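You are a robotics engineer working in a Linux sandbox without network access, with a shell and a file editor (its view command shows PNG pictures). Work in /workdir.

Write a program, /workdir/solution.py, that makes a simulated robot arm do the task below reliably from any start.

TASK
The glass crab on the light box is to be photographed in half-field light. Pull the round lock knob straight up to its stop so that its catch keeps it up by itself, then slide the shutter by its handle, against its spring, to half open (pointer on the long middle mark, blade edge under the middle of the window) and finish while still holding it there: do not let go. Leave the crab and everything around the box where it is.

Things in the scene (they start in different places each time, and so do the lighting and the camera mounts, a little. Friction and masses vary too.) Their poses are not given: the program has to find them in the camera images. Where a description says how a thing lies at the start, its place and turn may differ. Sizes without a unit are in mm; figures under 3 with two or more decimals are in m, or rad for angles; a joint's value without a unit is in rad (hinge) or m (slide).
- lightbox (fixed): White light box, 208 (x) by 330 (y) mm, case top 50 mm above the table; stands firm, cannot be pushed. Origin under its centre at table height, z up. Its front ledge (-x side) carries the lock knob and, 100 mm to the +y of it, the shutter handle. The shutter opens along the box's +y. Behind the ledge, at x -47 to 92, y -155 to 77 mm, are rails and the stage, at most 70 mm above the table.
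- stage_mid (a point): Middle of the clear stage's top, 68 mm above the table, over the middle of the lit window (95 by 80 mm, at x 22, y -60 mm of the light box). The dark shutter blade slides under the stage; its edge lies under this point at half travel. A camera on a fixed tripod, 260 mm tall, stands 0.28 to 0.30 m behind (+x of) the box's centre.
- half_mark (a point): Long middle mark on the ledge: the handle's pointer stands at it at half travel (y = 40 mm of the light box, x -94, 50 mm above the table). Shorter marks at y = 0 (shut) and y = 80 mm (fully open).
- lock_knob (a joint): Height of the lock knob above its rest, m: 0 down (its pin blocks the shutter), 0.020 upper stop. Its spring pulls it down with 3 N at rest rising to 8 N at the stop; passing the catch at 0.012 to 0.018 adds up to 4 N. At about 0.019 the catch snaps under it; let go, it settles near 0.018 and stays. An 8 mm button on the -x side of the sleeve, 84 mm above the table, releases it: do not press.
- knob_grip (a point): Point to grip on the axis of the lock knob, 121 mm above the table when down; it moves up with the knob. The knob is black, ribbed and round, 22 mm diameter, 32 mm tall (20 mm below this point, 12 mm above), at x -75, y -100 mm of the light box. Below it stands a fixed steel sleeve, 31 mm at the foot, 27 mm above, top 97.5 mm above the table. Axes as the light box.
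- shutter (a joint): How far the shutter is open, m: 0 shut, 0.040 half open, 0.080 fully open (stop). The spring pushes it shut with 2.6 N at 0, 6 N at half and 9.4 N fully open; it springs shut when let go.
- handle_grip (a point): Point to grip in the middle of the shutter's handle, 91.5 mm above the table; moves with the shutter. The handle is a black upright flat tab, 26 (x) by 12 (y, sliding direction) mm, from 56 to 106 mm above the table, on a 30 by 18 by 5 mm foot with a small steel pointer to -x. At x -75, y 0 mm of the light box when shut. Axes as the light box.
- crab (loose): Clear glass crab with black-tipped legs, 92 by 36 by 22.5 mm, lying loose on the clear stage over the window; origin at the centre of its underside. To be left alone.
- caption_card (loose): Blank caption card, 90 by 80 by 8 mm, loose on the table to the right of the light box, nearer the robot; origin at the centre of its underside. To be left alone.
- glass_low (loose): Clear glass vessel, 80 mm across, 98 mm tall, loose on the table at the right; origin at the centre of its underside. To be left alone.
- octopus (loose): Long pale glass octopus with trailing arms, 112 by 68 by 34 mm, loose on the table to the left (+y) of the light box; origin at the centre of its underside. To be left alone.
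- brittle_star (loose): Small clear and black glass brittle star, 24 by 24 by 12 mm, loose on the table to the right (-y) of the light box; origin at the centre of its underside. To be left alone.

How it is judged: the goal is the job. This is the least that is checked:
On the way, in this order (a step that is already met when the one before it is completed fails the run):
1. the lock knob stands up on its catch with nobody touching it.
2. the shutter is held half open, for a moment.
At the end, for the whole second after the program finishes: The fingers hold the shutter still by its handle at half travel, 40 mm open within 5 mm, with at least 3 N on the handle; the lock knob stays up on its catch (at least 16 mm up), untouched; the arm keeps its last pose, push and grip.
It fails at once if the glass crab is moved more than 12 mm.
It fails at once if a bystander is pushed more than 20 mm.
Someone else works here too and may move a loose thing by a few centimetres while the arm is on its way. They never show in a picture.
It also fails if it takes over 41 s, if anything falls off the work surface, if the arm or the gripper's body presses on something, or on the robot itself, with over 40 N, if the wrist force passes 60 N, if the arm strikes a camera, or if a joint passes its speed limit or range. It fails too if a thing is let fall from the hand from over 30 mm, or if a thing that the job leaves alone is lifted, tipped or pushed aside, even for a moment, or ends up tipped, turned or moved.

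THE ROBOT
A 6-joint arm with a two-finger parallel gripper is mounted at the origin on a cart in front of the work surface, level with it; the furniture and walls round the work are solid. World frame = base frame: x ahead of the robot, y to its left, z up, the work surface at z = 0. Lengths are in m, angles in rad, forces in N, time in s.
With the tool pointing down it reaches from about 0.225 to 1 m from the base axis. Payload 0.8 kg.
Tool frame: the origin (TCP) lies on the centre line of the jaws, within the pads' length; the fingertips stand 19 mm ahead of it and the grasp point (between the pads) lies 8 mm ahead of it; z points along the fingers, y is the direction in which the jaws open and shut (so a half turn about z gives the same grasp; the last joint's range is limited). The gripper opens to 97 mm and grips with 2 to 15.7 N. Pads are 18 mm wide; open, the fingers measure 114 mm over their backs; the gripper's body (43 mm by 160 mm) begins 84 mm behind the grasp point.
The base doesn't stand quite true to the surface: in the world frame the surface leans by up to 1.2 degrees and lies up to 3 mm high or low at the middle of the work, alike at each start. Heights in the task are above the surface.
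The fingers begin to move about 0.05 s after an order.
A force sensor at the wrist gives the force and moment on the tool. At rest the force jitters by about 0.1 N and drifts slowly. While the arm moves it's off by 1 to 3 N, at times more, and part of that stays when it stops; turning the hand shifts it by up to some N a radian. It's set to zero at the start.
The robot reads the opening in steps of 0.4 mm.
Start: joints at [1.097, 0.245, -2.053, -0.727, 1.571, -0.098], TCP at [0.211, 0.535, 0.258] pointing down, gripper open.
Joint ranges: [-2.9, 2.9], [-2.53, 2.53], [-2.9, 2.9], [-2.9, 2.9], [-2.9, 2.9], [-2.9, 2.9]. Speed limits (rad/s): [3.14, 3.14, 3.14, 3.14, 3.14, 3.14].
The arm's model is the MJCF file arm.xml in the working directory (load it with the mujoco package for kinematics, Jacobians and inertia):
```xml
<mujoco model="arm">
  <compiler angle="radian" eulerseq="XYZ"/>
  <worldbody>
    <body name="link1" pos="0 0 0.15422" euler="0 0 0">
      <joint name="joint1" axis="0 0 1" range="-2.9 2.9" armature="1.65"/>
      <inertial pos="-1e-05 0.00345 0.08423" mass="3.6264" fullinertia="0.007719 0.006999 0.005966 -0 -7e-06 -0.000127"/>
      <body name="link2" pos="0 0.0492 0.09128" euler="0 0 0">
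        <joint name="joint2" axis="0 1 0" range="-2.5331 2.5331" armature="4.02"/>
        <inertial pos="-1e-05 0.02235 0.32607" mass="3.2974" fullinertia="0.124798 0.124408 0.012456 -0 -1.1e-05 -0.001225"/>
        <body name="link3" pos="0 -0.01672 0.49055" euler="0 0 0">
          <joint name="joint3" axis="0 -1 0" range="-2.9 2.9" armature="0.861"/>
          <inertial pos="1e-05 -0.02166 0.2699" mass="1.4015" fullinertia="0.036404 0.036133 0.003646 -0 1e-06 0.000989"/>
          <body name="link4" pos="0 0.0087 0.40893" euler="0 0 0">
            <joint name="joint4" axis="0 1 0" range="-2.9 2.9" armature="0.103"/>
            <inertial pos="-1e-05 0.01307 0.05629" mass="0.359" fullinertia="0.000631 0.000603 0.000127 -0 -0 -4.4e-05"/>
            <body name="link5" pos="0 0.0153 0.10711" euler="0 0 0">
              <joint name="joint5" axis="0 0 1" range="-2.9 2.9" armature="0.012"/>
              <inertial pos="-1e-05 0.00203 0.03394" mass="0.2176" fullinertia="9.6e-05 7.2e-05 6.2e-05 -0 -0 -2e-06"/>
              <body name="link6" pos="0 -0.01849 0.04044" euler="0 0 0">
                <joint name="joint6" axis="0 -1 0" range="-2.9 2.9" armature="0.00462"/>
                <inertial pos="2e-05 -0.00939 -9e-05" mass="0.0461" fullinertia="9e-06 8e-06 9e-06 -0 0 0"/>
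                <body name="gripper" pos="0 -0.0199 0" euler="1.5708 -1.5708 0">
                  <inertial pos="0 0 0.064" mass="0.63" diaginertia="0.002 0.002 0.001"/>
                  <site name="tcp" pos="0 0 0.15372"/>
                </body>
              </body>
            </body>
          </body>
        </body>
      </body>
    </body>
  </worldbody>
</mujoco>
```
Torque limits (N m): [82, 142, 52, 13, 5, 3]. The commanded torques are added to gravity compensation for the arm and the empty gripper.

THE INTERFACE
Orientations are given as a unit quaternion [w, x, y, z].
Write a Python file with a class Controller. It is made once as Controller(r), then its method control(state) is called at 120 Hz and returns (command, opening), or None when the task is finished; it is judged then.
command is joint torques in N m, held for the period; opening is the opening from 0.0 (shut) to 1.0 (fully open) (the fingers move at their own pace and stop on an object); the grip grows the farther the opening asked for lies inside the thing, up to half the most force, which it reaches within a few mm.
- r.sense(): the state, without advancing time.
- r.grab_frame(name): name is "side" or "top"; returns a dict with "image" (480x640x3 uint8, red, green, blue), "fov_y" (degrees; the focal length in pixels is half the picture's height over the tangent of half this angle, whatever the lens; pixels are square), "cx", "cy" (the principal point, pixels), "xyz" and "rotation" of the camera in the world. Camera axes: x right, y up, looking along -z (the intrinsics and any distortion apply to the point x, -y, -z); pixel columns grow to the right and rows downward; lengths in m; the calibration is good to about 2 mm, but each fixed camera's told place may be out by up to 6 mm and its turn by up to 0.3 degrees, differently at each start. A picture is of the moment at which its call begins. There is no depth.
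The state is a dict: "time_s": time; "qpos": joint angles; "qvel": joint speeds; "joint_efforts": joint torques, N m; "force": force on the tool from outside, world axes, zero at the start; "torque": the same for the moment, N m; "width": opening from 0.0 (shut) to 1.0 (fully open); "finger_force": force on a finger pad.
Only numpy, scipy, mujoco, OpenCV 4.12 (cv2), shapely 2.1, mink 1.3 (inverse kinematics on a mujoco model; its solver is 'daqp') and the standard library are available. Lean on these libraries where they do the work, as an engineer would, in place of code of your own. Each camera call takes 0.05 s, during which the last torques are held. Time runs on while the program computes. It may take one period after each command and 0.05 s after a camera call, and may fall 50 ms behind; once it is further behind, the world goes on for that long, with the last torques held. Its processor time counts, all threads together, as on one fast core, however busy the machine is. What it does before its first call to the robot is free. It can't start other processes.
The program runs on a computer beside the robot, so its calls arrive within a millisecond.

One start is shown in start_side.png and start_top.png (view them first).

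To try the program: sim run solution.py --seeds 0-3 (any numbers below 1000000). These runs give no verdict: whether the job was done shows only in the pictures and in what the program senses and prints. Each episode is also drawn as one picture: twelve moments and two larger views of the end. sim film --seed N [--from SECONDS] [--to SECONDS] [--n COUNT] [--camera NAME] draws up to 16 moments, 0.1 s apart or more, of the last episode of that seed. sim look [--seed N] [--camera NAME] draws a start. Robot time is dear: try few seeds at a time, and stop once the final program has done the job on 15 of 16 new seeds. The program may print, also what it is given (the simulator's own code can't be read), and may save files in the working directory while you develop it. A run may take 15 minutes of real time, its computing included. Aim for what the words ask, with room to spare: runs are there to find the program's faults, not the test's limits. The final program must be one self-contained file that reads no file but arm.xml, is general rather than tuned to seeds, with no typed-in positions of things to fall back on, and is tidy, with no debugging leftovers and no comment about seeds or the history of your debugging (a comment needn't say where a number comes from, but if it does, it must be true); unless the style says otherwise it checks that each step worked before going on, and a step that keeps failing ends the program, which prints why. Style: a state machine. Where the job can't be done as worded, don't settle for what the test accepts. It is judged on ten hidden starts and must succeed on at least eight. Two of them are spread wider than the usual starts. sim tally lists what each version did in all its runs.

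View /workdir/start_side.png

View /workdir/start_top.png

```bash
cd /workdir; ls -la; sim --help; sim run --help; sim look --help; sim film --help; nproc; python -V
```

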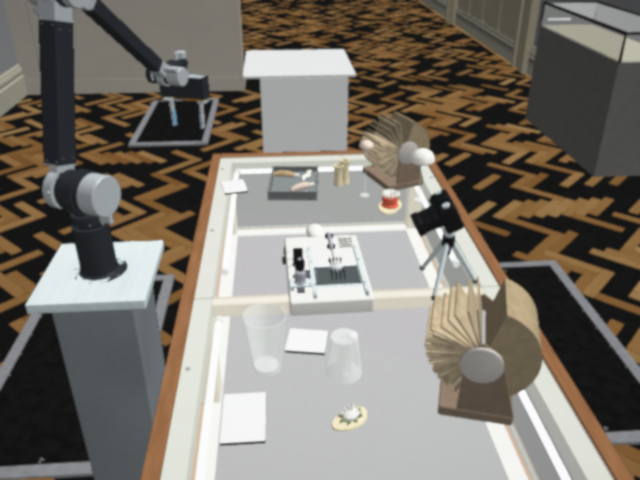

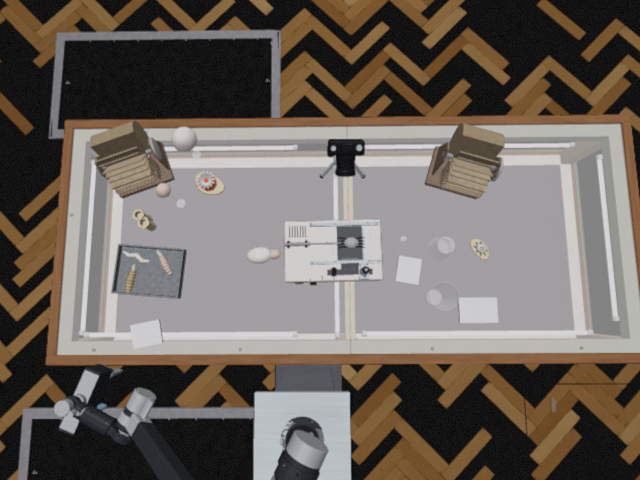

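```text
total 836
drwxr-xr-x  3 agent agent   4096 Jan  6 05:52 .
drwxr-xr-x 23 root  root    4096 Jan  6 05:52 ..
-rw-r--r--  1 agent agent   2066 Jan  1  1970 arm.xml
drwxr-xr-x  2 agent agent   4096 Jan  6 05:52 pics
-rw-r--r--  1 agent agent 355978 Jan  1  1970 start_side.png
-rw-r--r--  1 agent agent 481350 Jan  1  1970 start_top.png
usage: sim [-h] {run,look,film,tally} ...

positional arguments:
  {run,look,film,tally}

options:
  -h, --help            show this help message and exit
usage: sim run [-h] [--seeds SEEDS] [--film] program

positional arguments:
  program

options:
  -h, --help     show this help message and exit
  --seeds SEEDS
  --film
usage: sim look [-h] [--seed SEED] [--camera CAMERA]

options:
  -h, --help       show this help message and exit
  --seed SEED
  --camera CAMERA
usage: sim film [-h] [--seed SEED] [--from START] [--to STOP] [--n N]
                [--camera CAMERA]

options:
  -h, --help       show this help message and exit
  --seed SEED
  --from START
  --to STOP
  --n N
  --camera CAMERA
4
Python 3.13.15
```

```bash
cd /workdir; mkdir -p dev data; cat > dev/grab.py <<'E'
import numpy as np, pickle, time, os
class Controller:
    def __init__(s, r):
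        s.r=r
        d={n:[r.grab_frame(n) for _ in range(2)] for n in ('top','side')}
        for n in d: print(n,{k:v for k,v in d[n][0].items() if k!='image'})
        print(r.sense())
        k=len(os.listdir('data'))
        pickle.dump(d,open(f'data/f{k:03d}.pkl','wb'))
    def control(s, st): return None
E
sim run dev/grab.py --seeds 0-3; ls data pics; sim look --seed 1; sim look --seed 1 --camera foo
```

```text
seed 0: ran (1.5 s)
  peaks (forces smoothed over 0.04 s; joint_speed as a share of its limit): {'wrist_N': 0.03, 'joint_speed': 0.0}
  printed:
    top {'fov_y': 57.09844275355092, 'cx': 313.2527483872778, 'cy': 241.1830752526546, 'xyz': array([ 0.47972545, -0.05638877,  1.52365208]), 'rotation': array([ 0.7065957 ,  0.04485143, -0.0354346 , -0.70530508])}
    side {'fov_y': 42.22382463356065, 'cx': 324.9330577914591, 'cy': 237.05938467480786, 'xyz': array([ 0.48599202, -1.54866893,  0.85799024]), 'rotation': array([ 0.85073033,  0.52246166, -0.01400131, -0.0556388 ])}
    {'time_s': 0.2, 'qpos': array([ 1.0966083 ,  0.24580574, -2.05322883, -0.72616822,  1.57080746,
           -0.0983976 ]), 'qvel': array([ 0.0017254 ,  0.00102341,  0.00018034, -0.00140301,  0.00247689,
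            0.00209217]), 'joint_efforts': array([-2.02912714e-01, -1.38367960e+01,  7.99327176e+00, -1.48319369e+00,
           -9.01806056e-03, -1.69381481e-02]), 'force': array([-0.21507241, -0.01726242, -0.15932331]), 'torque': array([0.00417798, 0.02065634, 0.00239014]), 'finger_force': 0.0, 'width': 0.9991714995857498}
seed 1: ran (1.5 s)
  peaks (forces smoothed over 0.04 s; joint_speed as a share of its limit): {'wrist_N': 0.03, 'joint_speed': 0.0}
  printed:
    top {'fov_y': 57.09844275355092, 'cx': 313.2527483872778, 'cy': 241.1830752526546, 'xyz': array([ 0.47944632, -0.06701104,  1.51901176]), 'rotation': array([-0.69935057, -0.03572156,  0.0285751 ,  0.71331355])}
    side {'fov_y': 42.22382463356065, 'cx': 324.9330577914591, 'cy': 237.05938467480786, 'xyz': array([ 0.50385501, -1.54402379,  0.88104991]), 'rotation': array([ 0.85814857,  0.51104765, -0.01433079, -0.04696761])}
    {'time_s': 0.2, 'qpos': array([ 1.09660961,  0.24581575, -2.05323503, -0.72619888,  1.57081746,
           -0.09840358]), 'qvel': array([-0.00143299, -0.00097458,  0.00105328,  0.00069933,  0.00026191,
           -0.00027339]), 'joint_efforts': array([-2.27496527e-01, -1.38313128e+01,  7.98789084e+00, -1.48039521e+00,
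            8.04720299e-04, -8.18811097e-03]), 'force': array([-0.05495144, -0.0496919 , -0.13432423]), 'torque': array([0.00833603, 0.00212057, 0.00028539]), 'finger_force': 0.0, 'width': 0.9991714995857498}
seed 2: ran (1.5 s)
  peaks (forces smoothed over 0.04 s; joint_speed as a share of its limit): {'wrist_N': 0.03, 'joint_speed': 0.0}
  printed:
    top {'fov_y': 57.09844275355092, 'cx': 313.2527483872778, 'cy': 241.1830752526546, 'xyz': array([ 0.46606885, -0.07496837,  1.54792925]), 'rotation': array([-0.69512089, -0.04577844,  0.03211222,  0.71671479])}
    side {'fov_y': 42.22382463356065, 'cx': 324.9330577914591, 'cy': 237.05938467480786, 'xyz': array([ 0.50887364, -1.54900183,  0.8760006 ]), 'rotation': array([ 0.84993068,  0.52422239, -0.0147609 , -0.05090022])}
    {'time_s': 0.2, 'qpos': array([ 1.09661726,  0.24579616, -2.05322854, -0.72617305,  1.57080205,
           -0.09839836]), 'qvel': array([-0.00099382, -0.0021714 ,  0.00023005,  0.00011039,  0.00032728,
           -0.00087067]), 'joint_efforts': array([ -0.22222893, -13.83402157,   7.97465271,  -1.49601004,
             0.02922675,   0.01909441]), 'force': array([-0.13420116, -0.13712315, -0.23296051]), 'torque': array([ 0.01002908, -0.00368546, -0.01404039]), 'finger_force': 0.0, 'width': 0.9991714995857498}
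seed 3: ran (1.5 s)
  peaks (forces smoothed over 0.04 s; joint_speed as a share of its limit): {'wrist_N': 0.03, 'joint_speed': 0.0}
  printed:
    top {'fov_y': 57.09844275355092, 'cx': 313.2527483872778, 'cy': 241.1830752526546, 'xyz': array([ 0.48125633, -0.07531693,  1.54265568]), 'rotation': array([-0.70146015, -0.04079284,  0.02829958,  0.71097731])}
    side {'fov_y': 42.22382463356065, 'cx': 324.9330577914591, 'cy': 237.05938467480786, 'xyz': array([ 0.48578764, -1.5514109 ,  0.87294057]), 'rotation': array([ 0.85497335,  0.51643113, -0.02991013, -0.03774718])}
    {'time_s': 0.2, 'qpos': array([ 1.09659898,  0.24580527, -2.05323318, -0.72617216,  1.57081452,
           -0.09840374]), 'qvel': array([-0.00185431, -0.0008645 ,  0.00111981, -0.00131126, -0.0008017 ,
            0.0010431 ]), 'joint_efforts': array([-2.18852317e-01, -1.38379318e+01,  7.98392892e+00, -1.48352897e+00,
           -3.37641282e-04,  5.30972921e-03]), 'force': array([-0.02539539, -0.12193317,  0.08844882]), 'torque': array([0.01184718, 0.00594436, 0.0119053 ]), 'finger_force': 0.0, 'width': 0.9991714995857498}
4 run
data:
f000.pkl
f001.pkl
f002.pkl
f003.pkl

pics:
picture: /workdir/pics/look_1.png
refused: cameras: side, top
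```

```bash
cd /workdir; cat > dev/view.py <<'E'
import pickle,cv2,numpy as np,glob,sys
from scipy.spatial.transform import Rotation as R
def proj(f,P):
    q=f['rotation'];Rm=R.from_quat(q,scalar_first=True).as_matrix()
    c=(np.atleast_2d(P)-f['xyz'])@Rm; F=240/np.tan(np.radians(f['fov_y'])/2)
    return np.c_[f['cx']+F*c[:,0]/-c[:,2], f['cy']+F*c[:,1]/c[:,2]]
fs=sorted(glob.glob('data/f*.pkl'))
for n in('top','side'):
    ims=[]
    for p in fs[:4]:
        f=pickle.load(open(p,'rb'))[n][0]
        u,v=proj(f,[.55,-.08,.05])[0].astype(int)
        ims.append(cv2.resize(f['image'][v-65:v+65,u-80:u+80,::-1],None,fx=5,fy=5,interpolation=cv2.INTER_CUBIC))
    cv2.imwrite(f'pics/z_{n}.png',np.vstack([np.hstack(ims[:2]),np.hstack(ims[2:])]))
E
python dev/view.py
```

View /workdir/pics/z_top.png

View /workdir/pics/z_side.png

View /workdir/pics/look_1.png

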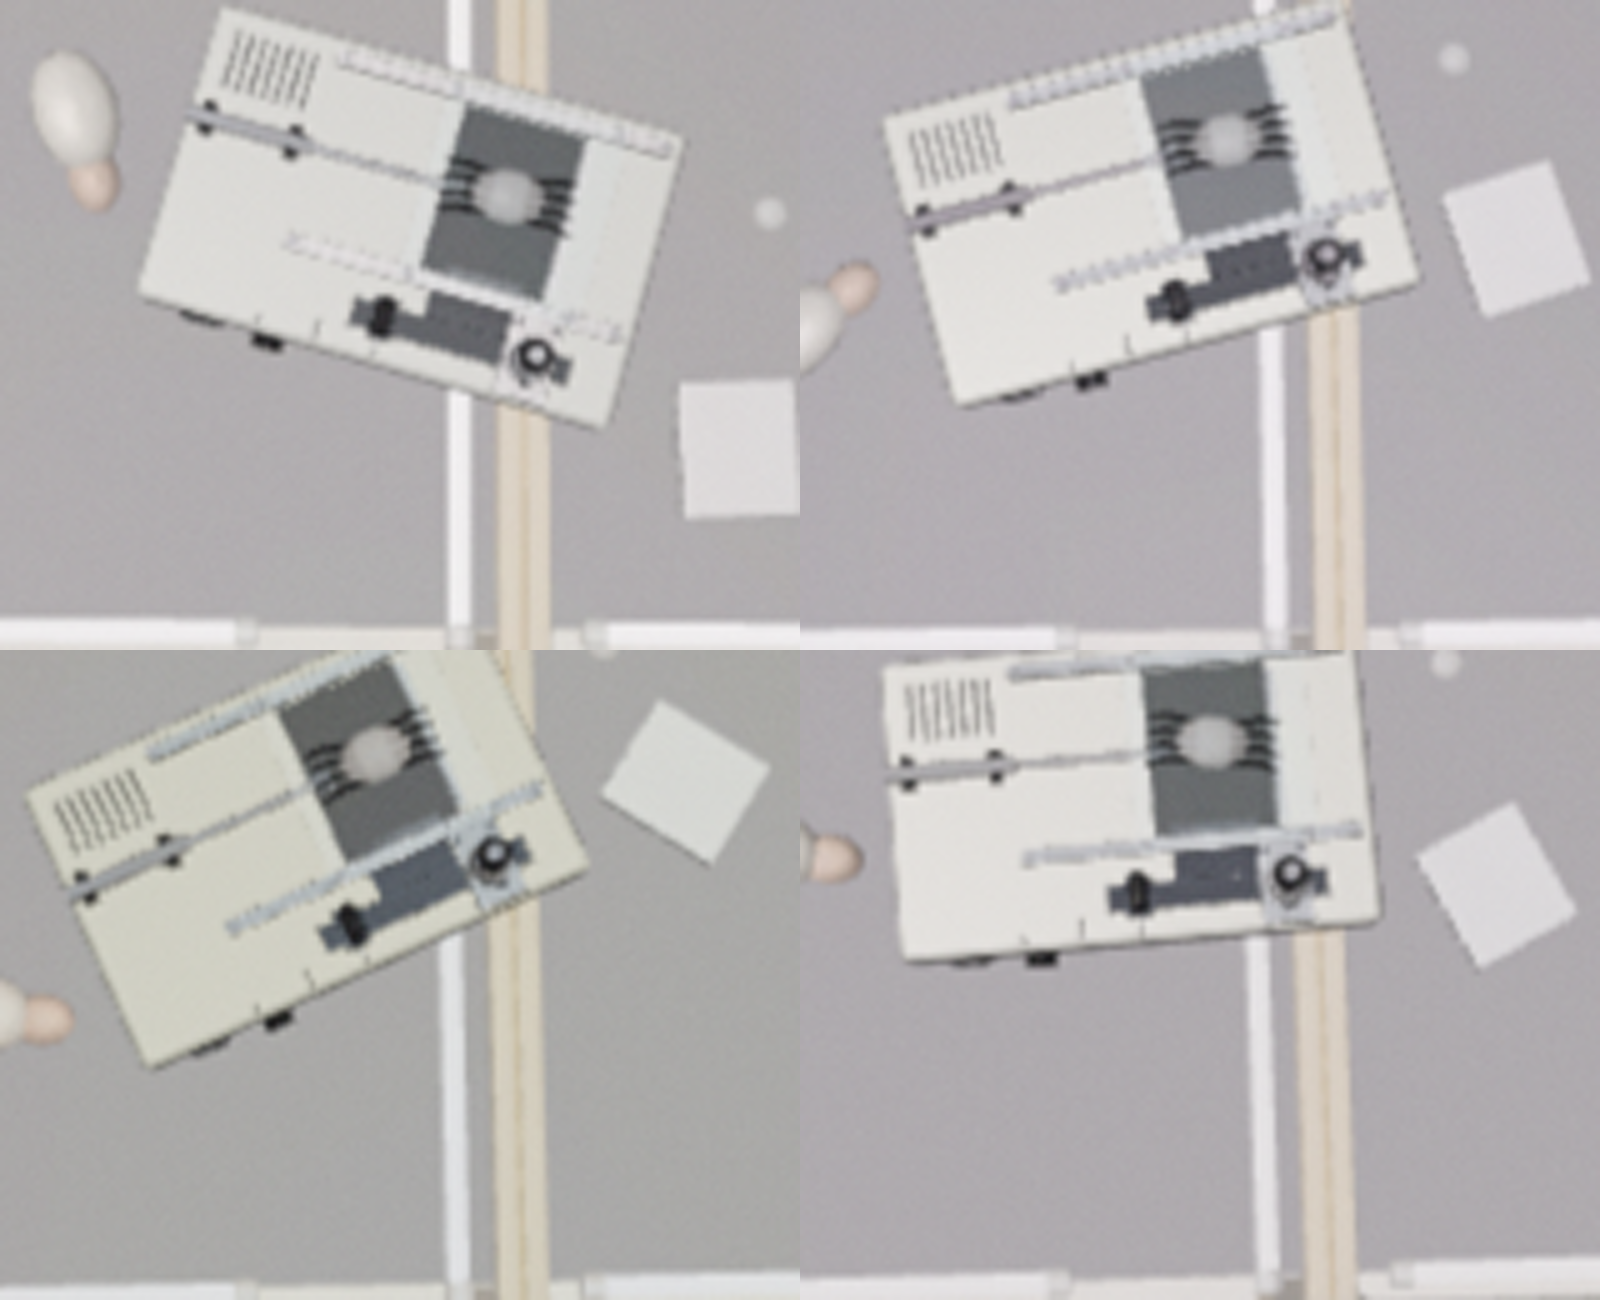

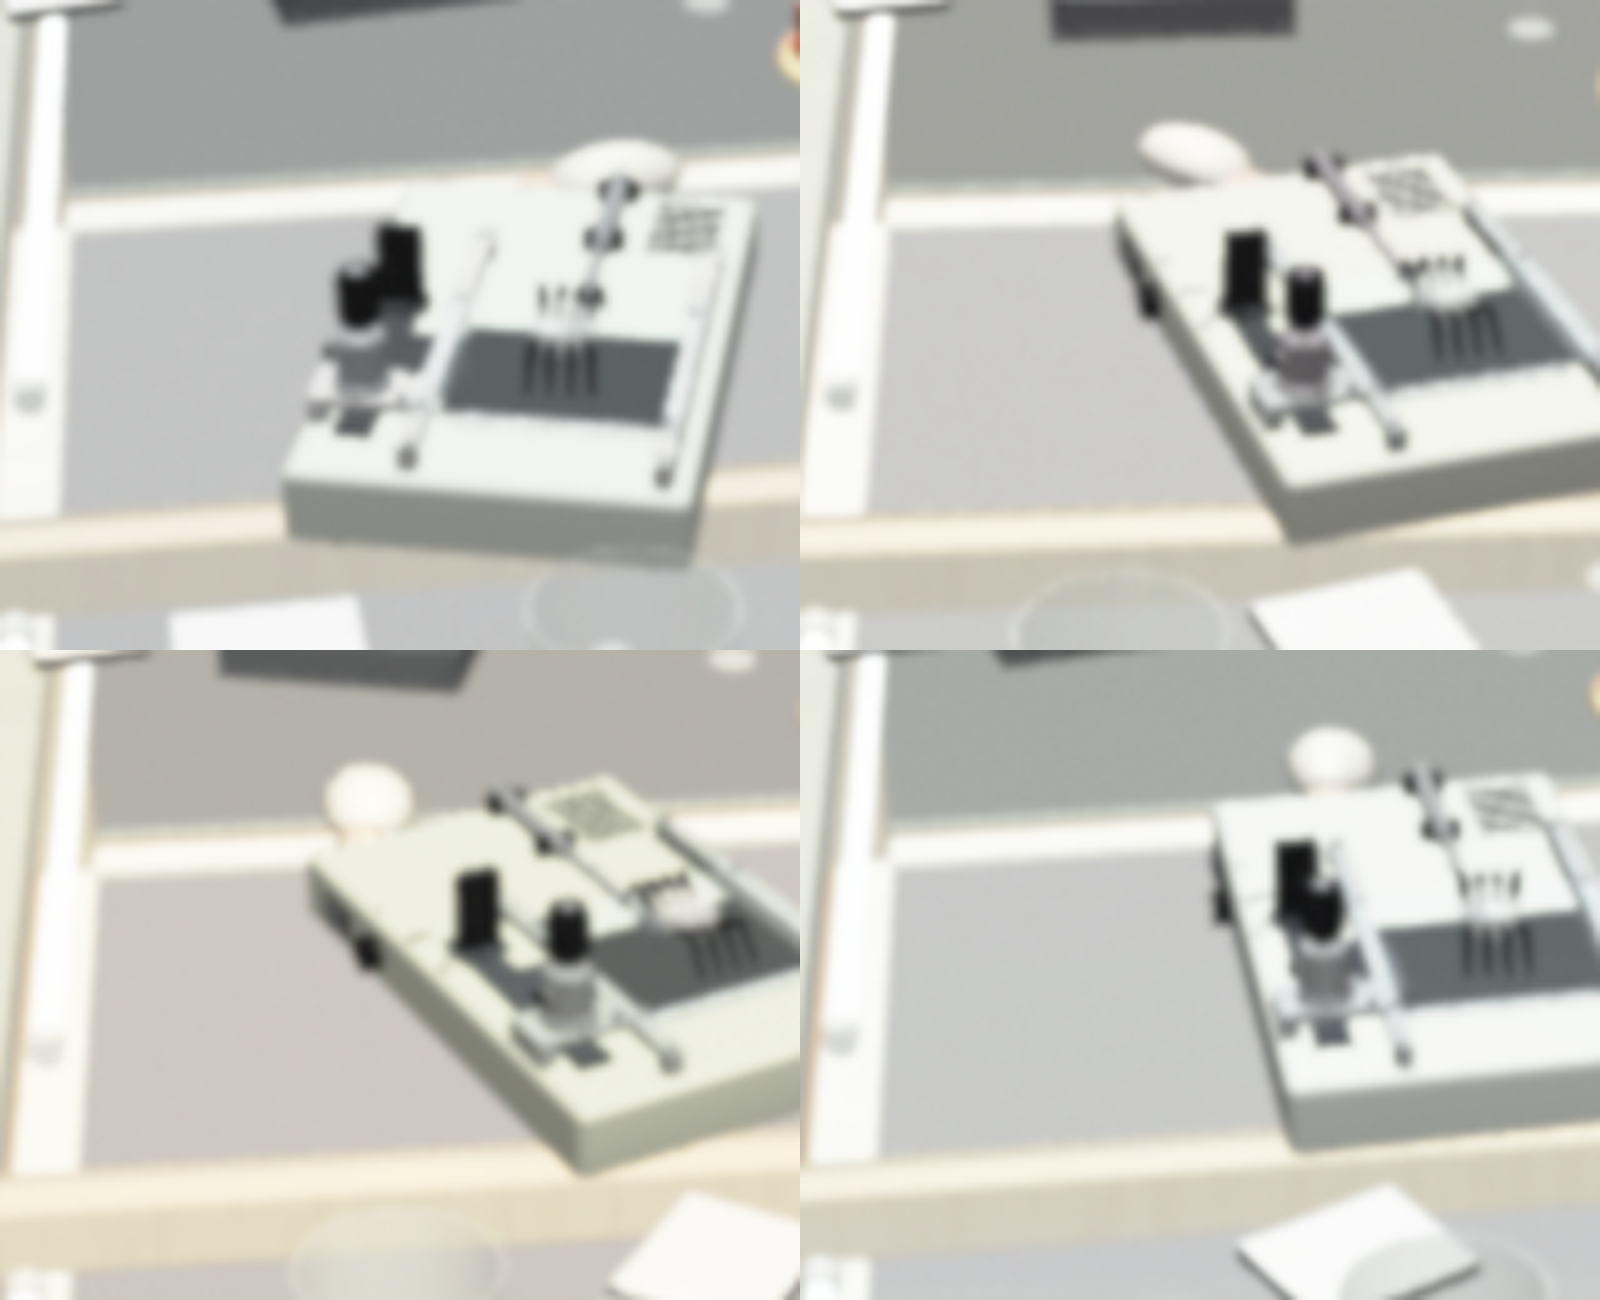

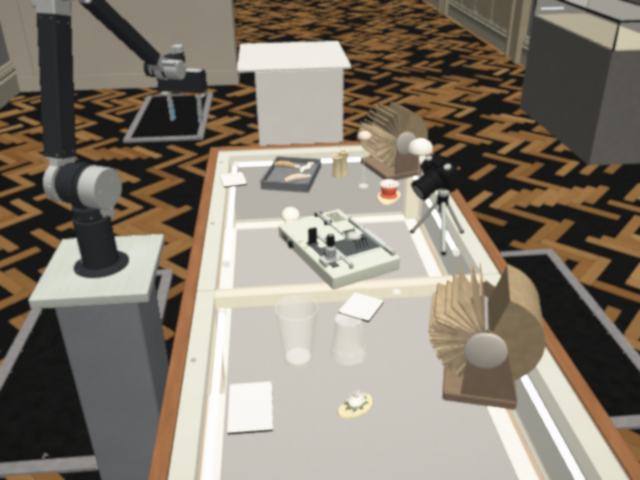

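```bash
cd /workdir; cat > dev/rect.py <<'E'
import pickle,cv2,numpy as np,glob
from scipy.spatial.transform import Rotation as R
from scipy.optimize import minimize
from scipy.ndimage import map_coordinates
def proj(f,P):
    Rm=R.from_quat(f['rotation'],scalar_first=True).as_matrix()
    c=(P-f['xyz'])@Rm; F=240/np.tan(np.radians(f['fov_y'])/2)
    return np.stack([f['cx']+F*c[...,0]/-c[...,2], f['cy']+F*c[...,1]/c[...,2]],-1)
def W(p,x,y,z):
    c,s=np.cos(p[2]),np.sin(p[2]); return np.stack([p[0]+c*x-s*y,p[1]+s*x+c*y,z+0*x],-1)
out=[]
for pth in sorted(glob.glob('data/f*.pkl'))[:4]:
    d=pickle.load(open(pth,'rb'));f=d['top'][0]
    g=f['image'].astype(float).mean(2)
    t=np.linspace(-1,1,60)
    def cost(p):
        s=0
        for e,sg in((-.003,1),(.003,-1)):
            a,b=.104+e,.165+e
            x=np.r_[t*.1,t*.1,t*0+a,t*0-a];y=np.r_[t*0+b,t*0-b,t*.16,t*.16]
            uv=proj(f,W(p,x,y,.05)); s+=sg*map_coordinates(g,[uv[:,1],uv[:,0]],order=1).mean()
        return -s
    best=min(((cost((x,y,a)),x,y,a) for x in np.arange(.54,.68,.008) for y in np.arange(-.1,.06,.008) for a in np.arange(-.5,.5,.05)))
    r=minimize(cost,best[1:],method='Nelder-Mead',options=dict(initial_simplex=np.array(best[1:])+np.vstack([np.zeros(3),np.diag([.004,.004,.03])])));print(r.x,r.fun)
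    X,Y=np.meshgrid(np.arange(.12,-.12,-.0005),np.arange(.18,-.18,-.0005),indexing='ij')
    uv=proj(f,W(r.x,X,Y,.055)).astype(np.float32)
    im=cv2.remap(f['image'],uv[...,0],uv[...,1],cv2.INTER_CUBIC)[...,::-1].copy()
    for k in range(0,720,40): cv2.line(im,(k,0),(k,8),(0,0,255)); cv2.putText(im,str(180-k//2),(k,20),0,.35,(0,0,255))
    for k in range(0,480,40): cv2.line(im,(0,k),(8,k),(0,0,255)); cv2.putText(im,str(120-k//2),(10,k+4),0,.35,(0,0,255))
    out.append(im)
cv2.imwrite('pics/rect.png',np.vstack([np.hstack(out[:2]),np.hstack(out[2:])]))
E
python dev/rect.py
```

View /workdir/pics/rect.png

```text
[ 0.62963203 -0.08380079 -0.26873705] -22.990523719954524
[ 0.6426509  -0.04045761  0.25693702] -23.574301764746053
[ 0.6516871  -0.01021292  0.41966084] -16.797061708299196
[ 0.68381888 -0.03063378  0.06112078] -32.385816091764724
```

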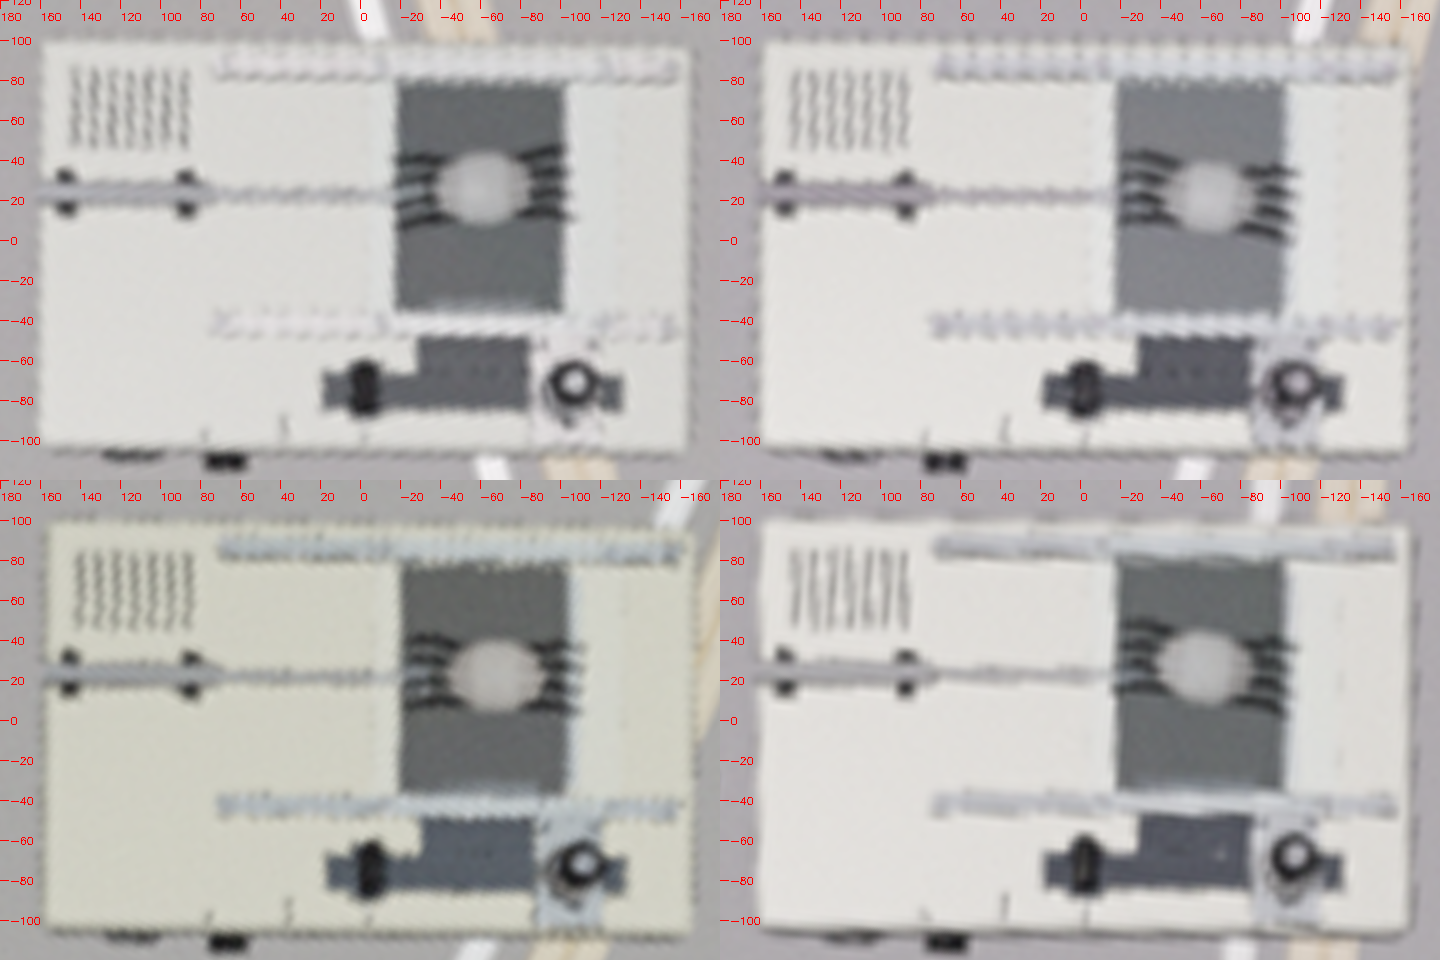

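```bash
cd /workdir; cat > solution.py <<'E'
"""Latch the light box's lock knob up, then hold its shutter half open."""
from enum import Enum, auto

import cv2
import mink
import mujoco
import numpy as np
from scipy.spatial.transform import Rotation

DT = 1 / 120
UP = np.array([0.0, 0.0, 1.0])

# Gripper.
FULL_OPENING = 0.097
GRASP_AHEAD = 0.008
TIP_AHEAD = 0.019

# Light box, in its own frame.
KNOB = np.array([-0.075, -0.100, 0.121])
KNOB_TOP = 0.133
KNOB_DIAMETER = 0.022
KNOB_TRAVEL = 0.020
HANDLE = np.array([-0.075, 0.0, 0.0915])
HANDLE_THICKNESS = 0.012
HALF_TRAVEL = 0.040
BLADE_HEIGHT = 0.055
CLEAR_HEIGHT = 0.200

# The shut box from above, painted in order: (x from, x to, y from, y to, grey).
BOX_PICTURE = (
    (-0.104, 0.104, -0.165, 0.165, 220),    # case
    (-0.036, 0.079, -0.102, -0.018, 105),   # blade
    (0.006, 0.040, -0.082, -0.038, 185),    # crab's body
    (-0.085, -0.066, -0.130, 0.019, 90),    # slide
    (-0.066, -0.047, -0.084, -0.028, 90),   # link from slide to blade
    (-0.085, -0.066, -0.116, -0.084, 120),  # lock
    (0.017, 0.027, 0.075, 0.165, 160),      # spring tube
    (0.046, 0.086, 0.085, 0.148, 185),      # vents
)
TABLE_GREY = 170
MIN_MATCH = 0.6


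def heading(angle):
    return np.array([np.cos(angle), np.sin(angle), 0.0])


class BoxPose:
    """Where the light box stands in the world."""

    def __init__(self, origin, yaw):
        self.origin = np.array(origin, float)
        self.yaw = yaw
        self.axes = Rotation.from_euler("z", yaw).as_matrix()

    def world(self, points):
        return self.origin + np.asarray(points) @ self.axes.T


def plan_view(frame, pose, xs, ys):
    """Grey picture of the blade's plane, with columns at xs and rows at ys of the pose."""
    x, y = np.meshgrid(xs, ys)
    points = pose.world(np.dstack([x, y, np.full_like(x, BLADE_HEIGHT)]))
    camera = Rotation.from_quat(frame["rotation"], scalar_first=True).as_matrix()
    rays = (points - frame["xyz"]) @ camera
    grey = cv2.cvtColor(frame["image"], cv2.COLOR_RGB2GRAY).astype(np.float32)
    focal = grey.shape[0] / 2 / np.tan(np.radians(frame["fov_y"]) / 2)
    u = frame["cx"] - focal * rays[..., 0] / rays[..., 2]
    v = frame["cy"] + focal * rays[..., 1] / rays[..., 2]
    return cv2.remap(grey, u.astype(np.float32), v.astype(np.float32), cv2.INTER_LINEAR)


def draw_box(xs, ys, step):
    """The expected plan view of the shut box, on a grid of the given step."""
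    def cover(grid, low, high):
        return np.clip(np.minimum(grid - low, high - grid) / step + 0.5, 0, 1)

    picture = np.full((len(ys), len(xs)), float(TABLE_GREY))
    for x0, x1, y0, y1, grey in BOX_PICTURE:
        picture += np.outer(cover(ys, y0, y1), cover(xs, x0, x1)) * (grey - picture)
    return picture.astype(np.float32)


def grid(half_width, step):
    count = round(half_width / step)
    return np.arange(-count, count + 1) * step


def find_box(frame):
    """Return the box's pose in the top picture, and how well it matches (up to 1)."""
    step = 0.005
    template = draw_box(grid(0.12, step), grid(0.18, step), step)
    span = grid(0.55, step)
    best_match, best = -1.0, None
    for yaw in np.radians(np.arange(-75, 76, 5)):
        search = BoxPose([0.6, 0.0, 0.0], yaw)
        scores = cv2.matchTemplate(plan_view(frame, search, span, span), template,
                                   cv2.TM_CCOEFF_NORMED)
        _, match, _, (column, row) = cv2.minMaxLoc(scores)
        if match > best_match:
            centre = [span[column + template.shape[1] // 2], span[row + template.shape[0] // 2], 0]
            best_match, best = match, BoxPose(search.world(centre), yaw)

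    step = 0.002
    xs, ys = grid(0.112, step), grid(0.174, step)
    try:
        match, warp = cv2.findTransformECC(
            draw_box(xs, ys, step), plan_view(frame, best, xs, ys), np.eye(2, 3, dtype=np.float32),
            cv2.MOTION_EUCLIDEAN, (cv2.TERM_CRITERIA_COUNT | cv2.TERM_CRITERIA_EPS, 40, 1e-5),
            None, 5)
    except cv2.error:
        return best, 0.0
    middle = np.array([len(xs) // 2, len(ys) // 2])
    shift = (warp @ [*middle, 1] - middle) * step
    return BoxPose(best.world([*shift, 0]), best.yaw + np.arctan2(warp[1, 0], warp[0, 0])), match


def blade_position(frame, pose):
    """Return how far along the box's y the blade is seen, and how well it matches."""
    step = 0.0005
    xs = np.arange(0.054, 0.074, 0.002)
    ys = np.arange(-0.130, 0.080, step)
    profile = plan_view(frame, pose, xs, ys).mean(axis=1, keepdims=True)
    template = draw_box(xs, ys[ys < 0.002], step).mean(axis=1, keepdims=True)
    _, match, _, (_, row) = cv2.minMaxLoc(cv2.matchTemplate(profile, template, cv2.TM_CCOEFF_NORMED))
    return row * step, match


class Arm:
    """Servoes the grasp point to `target`, tool down, jaws opening along the heading `jaw`."""

    BANDWIDTH = np.array([28.0, 28.0, 28.0, 36.0, 45.0, 45.0])
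    INTEGRAL_RATE = 5.0
    INTEGRAL_LIMIT = np.array([12.0, 15.0, 10.0, 4.0, 2.5, 1.0])
    TORQUE_LIMIT = np.array([82.0, 142.0, 52.0, 13.0, 5.0, 3.0])

    def __init__(self):
        self.model = mujoco.MjModel.from_xml_path("arm.xml")
        self.model.opt.gravity[:] = 0
        self.data = mujoco.MjData(self.model)
        self.plan = mink.Configuration(self.model)
        self.task = mink.FrameTask("tcp", "site", position_cost=1.0, orientation_cost=0.3)
        self.limits = [mink.ConfigurationLimit(self.model),
                       mink.VelocityLimit(self.model, {f"joint{i}": 2.4 for i in range(1, 7)})]
        self.plan_speed = np.zeros(6)
        self.plan_acceleration = np.zeros(6)
        self.integral = np.zeros(6)
        self.force_zero = np.zeros(3)
        self.raw_force = np.zeros(3)
        self.opening = FULL_OPENING
        self.target = self.jaw = None

    def observe(self, state):
        self.data.qpos[:], self.data.qvel[:] = state["qpos"], state["qvel"]
        mujoco.mj_forward(self.model, self.data)
        tcp = self.data.site("tcp")
        axes = tcp.xmat.reshape(3, 3)
        self.position = tcp.xpos + GRASP_AHEAD * axes[:, 2]
        self.raw_force += 0.35 * (state["force"] - self.raw_force)
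        self.width = state["width"] * FULL_OPENING
        self.grip = state["finger_force"]
        if self.target is None:
            self.plan.update(self.data.qpos)
            self.target, self.jaw = self.position.copy(), np.arctan2(axes[1, 1], axes[0, 1])

    @property
    def force(self):
        return self.raw_force - self.force_zero

    def command(self):
        jaw = heading(self.jaw)
        axes = np.column_stack([np.cross(jaw, -UP), jaw, -UP])
        self.task.set_target(mink.SE3.from_rotation_and_translation(
            mink.SO3.from_matrix(axes), self.target + GRASP_AHEAD * UP))
        speed = mink.solve_ik(self.plan, [self.task], DT, "daqp", damping=1e-6, limits=self.limits)
        error = self.plan.q - self.data.qpos
        self.plan.integrate_inplace(speed, DT)
        self.plan_acceleration += 0.5 * ((speed - self.plan_speed) / DT - self.plan_acceleration)
        self.plan_speed = speed

        inertia = np.zeros((6, 6))
        mujoco.mj_fullM(self.model, inertia, self.data.qM)
        root = self.BANDWIDTH
        spring = root * (inertia @ (root * error))
        damper = 1.5 * np.sqrt(root) * (inertia @ (np.sqrt(root) * (speed - self.data.qvel)))
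        self.integral = np.clip(self.integral + self.INTEGRAL_RATE * DT * spring,
                                -self.INTEGRAL_LIMIT, self.INTEGRAL_LIMIT)
        torque = (inertia @ self.plan_acceleration + self.data.qfrc_bias
                  + spring + damper + self.integral)
        return np.clip(torque, -self.TORQUE_LIMIT, self.TORQUE_LIMIT), self.opening / FULL_OPENING
E
cat > dev/tv.py <<'E'
import sys,pickle,glob,time; sys.path.insert(0,'.')
from solution import *
print(mujoco.__version__)
for p in sorted(glob.glob('data/f*.pkl')):
    for f in pickle.load(open(p,'rb'))['top']:
        t=time.process_time(); b,m=find_box(f); print(p,b.origin.round(4),round(b.yaw,4),round(m,3),round(time.process_time()-t,3),blade_position(f,b))
a=Arm(); st=dict(qpos=np.array([1.097, 0.245, -2.053, -0.727, 1.571, -0.098]),qvel=np.zeros(6),force=np.zeros(3),width=1,finger_force=0)
a.observe(st); print(a.target,a.jaw); t=time.process_time()
for i in range(100): a.observe(st);a.command()
print((time.process_time()-t)/100)
for j in np.linspace(a.jaw,np.pi,200):
    a.jaw=j; a.target+=.03*(np.array([.57,-.13,.15])-a.target); a.command()
print(a.plan.q)
E
python dev/tv.py
```

```text
3.10.0
data/f000.pkl [ 0.6301 -0.0841  0.    ] -0.2732 0.927 0.204 (0.0005, 0.9851959943771362)
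data/f000.pkl [ 0.6301 -0.0841  0.    ] -0.2732 0.927 0.187 (0.0005, 0.9851899743080139)
data/f001.pkl [ 0.6431 -0.0414  0.    ] 0.2538 0.895 0.198 (0.0015, 0.9811257719993591)
data/f001.pkl [ 0.6431 -0.0414  0.    ] 0.2537 0.895 0.204 (0.001, 0.9811184406280518)
data/f002.pkl [ 0.6528 -0.013   0.    ] 0.4137 0.906 0.189 (0.0015, 0.9840982556343079)
data/f002.pkl [ 0.6528 -0.013   0.    ] 0.4138 0.906 0.181 (0.0015, 0.9838875532150269)
data/f003.pkl [ 0.685  -0.0313  0.    ] 0.0621 0.914 0.178 (0.0, 0.980657696723938)
data/f003.pkl [ 0.685  -0.0313  0.    ] 0.062 0.914 0.192 (0.0, 0.9808749556541443)
[0.21068123 0.53476166 0.24941099] -0.3758000417570249
Traceback (most recent call last):
  File "/workdir/dev/tv.py", line 9, in <module>
    for i in range(100): a.observe(st);a.command()
                                       ~~~~~~~~~^^
  File "/workdir/solution.py", line 182, in command
    mujoco.mj_fullM(self.model, inertia, self.data.qM)
    ~~~~~~~~~~~~~~~^^^^^^^^^^^^^^^^^^^^^^^^^^^^^^^^^^^
TypeError: mj_fullM(): incompatible function arguments. The following argument types are supported:
    1. (m: mujoco._structs.MjModel, d: mujoco._structs.MjData, dst: typing.Annotated[numpy.typing.NDArray[numpy.float64], "[m, n]", "flags.writeable", "flags.c_contiguous"]) -> None

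Invoked with: <mujoco._structs.MjModel object at 0x7f4d987edd70>, array([[0., 0., 0., 0., 0., 0.],
       [0., 0., 0., 0., 0., 0.],
       [0., 0., 0., 0., 0., 0.],
       [0., 0., 0., 0., 0., 0.],
       [0., 0., 0., 0., 0., 0.],
       [0., 0., 0., 0., 0., 0.]]), array([ 2.25812344e+00,  5.20697027e+00, -9.15563260e-02,  1.36582490e+00,
       -2.89048673e-01, -2.47771718e-02,  1.32534283e-01, -9.33256580e-02,
        8.01372471e-02,  3.69406226e-03,  2.07124686e-02, -1.75429368e-06,
        5.35750908e-06, -6.75955686e-06,  3.73801497e-02,  5.62800039e-03,
        1.19477248e-07,  1.72164184e-07,  7.21212086e-09,  3.06328407e-07,
       -1.00561578e-03])
```

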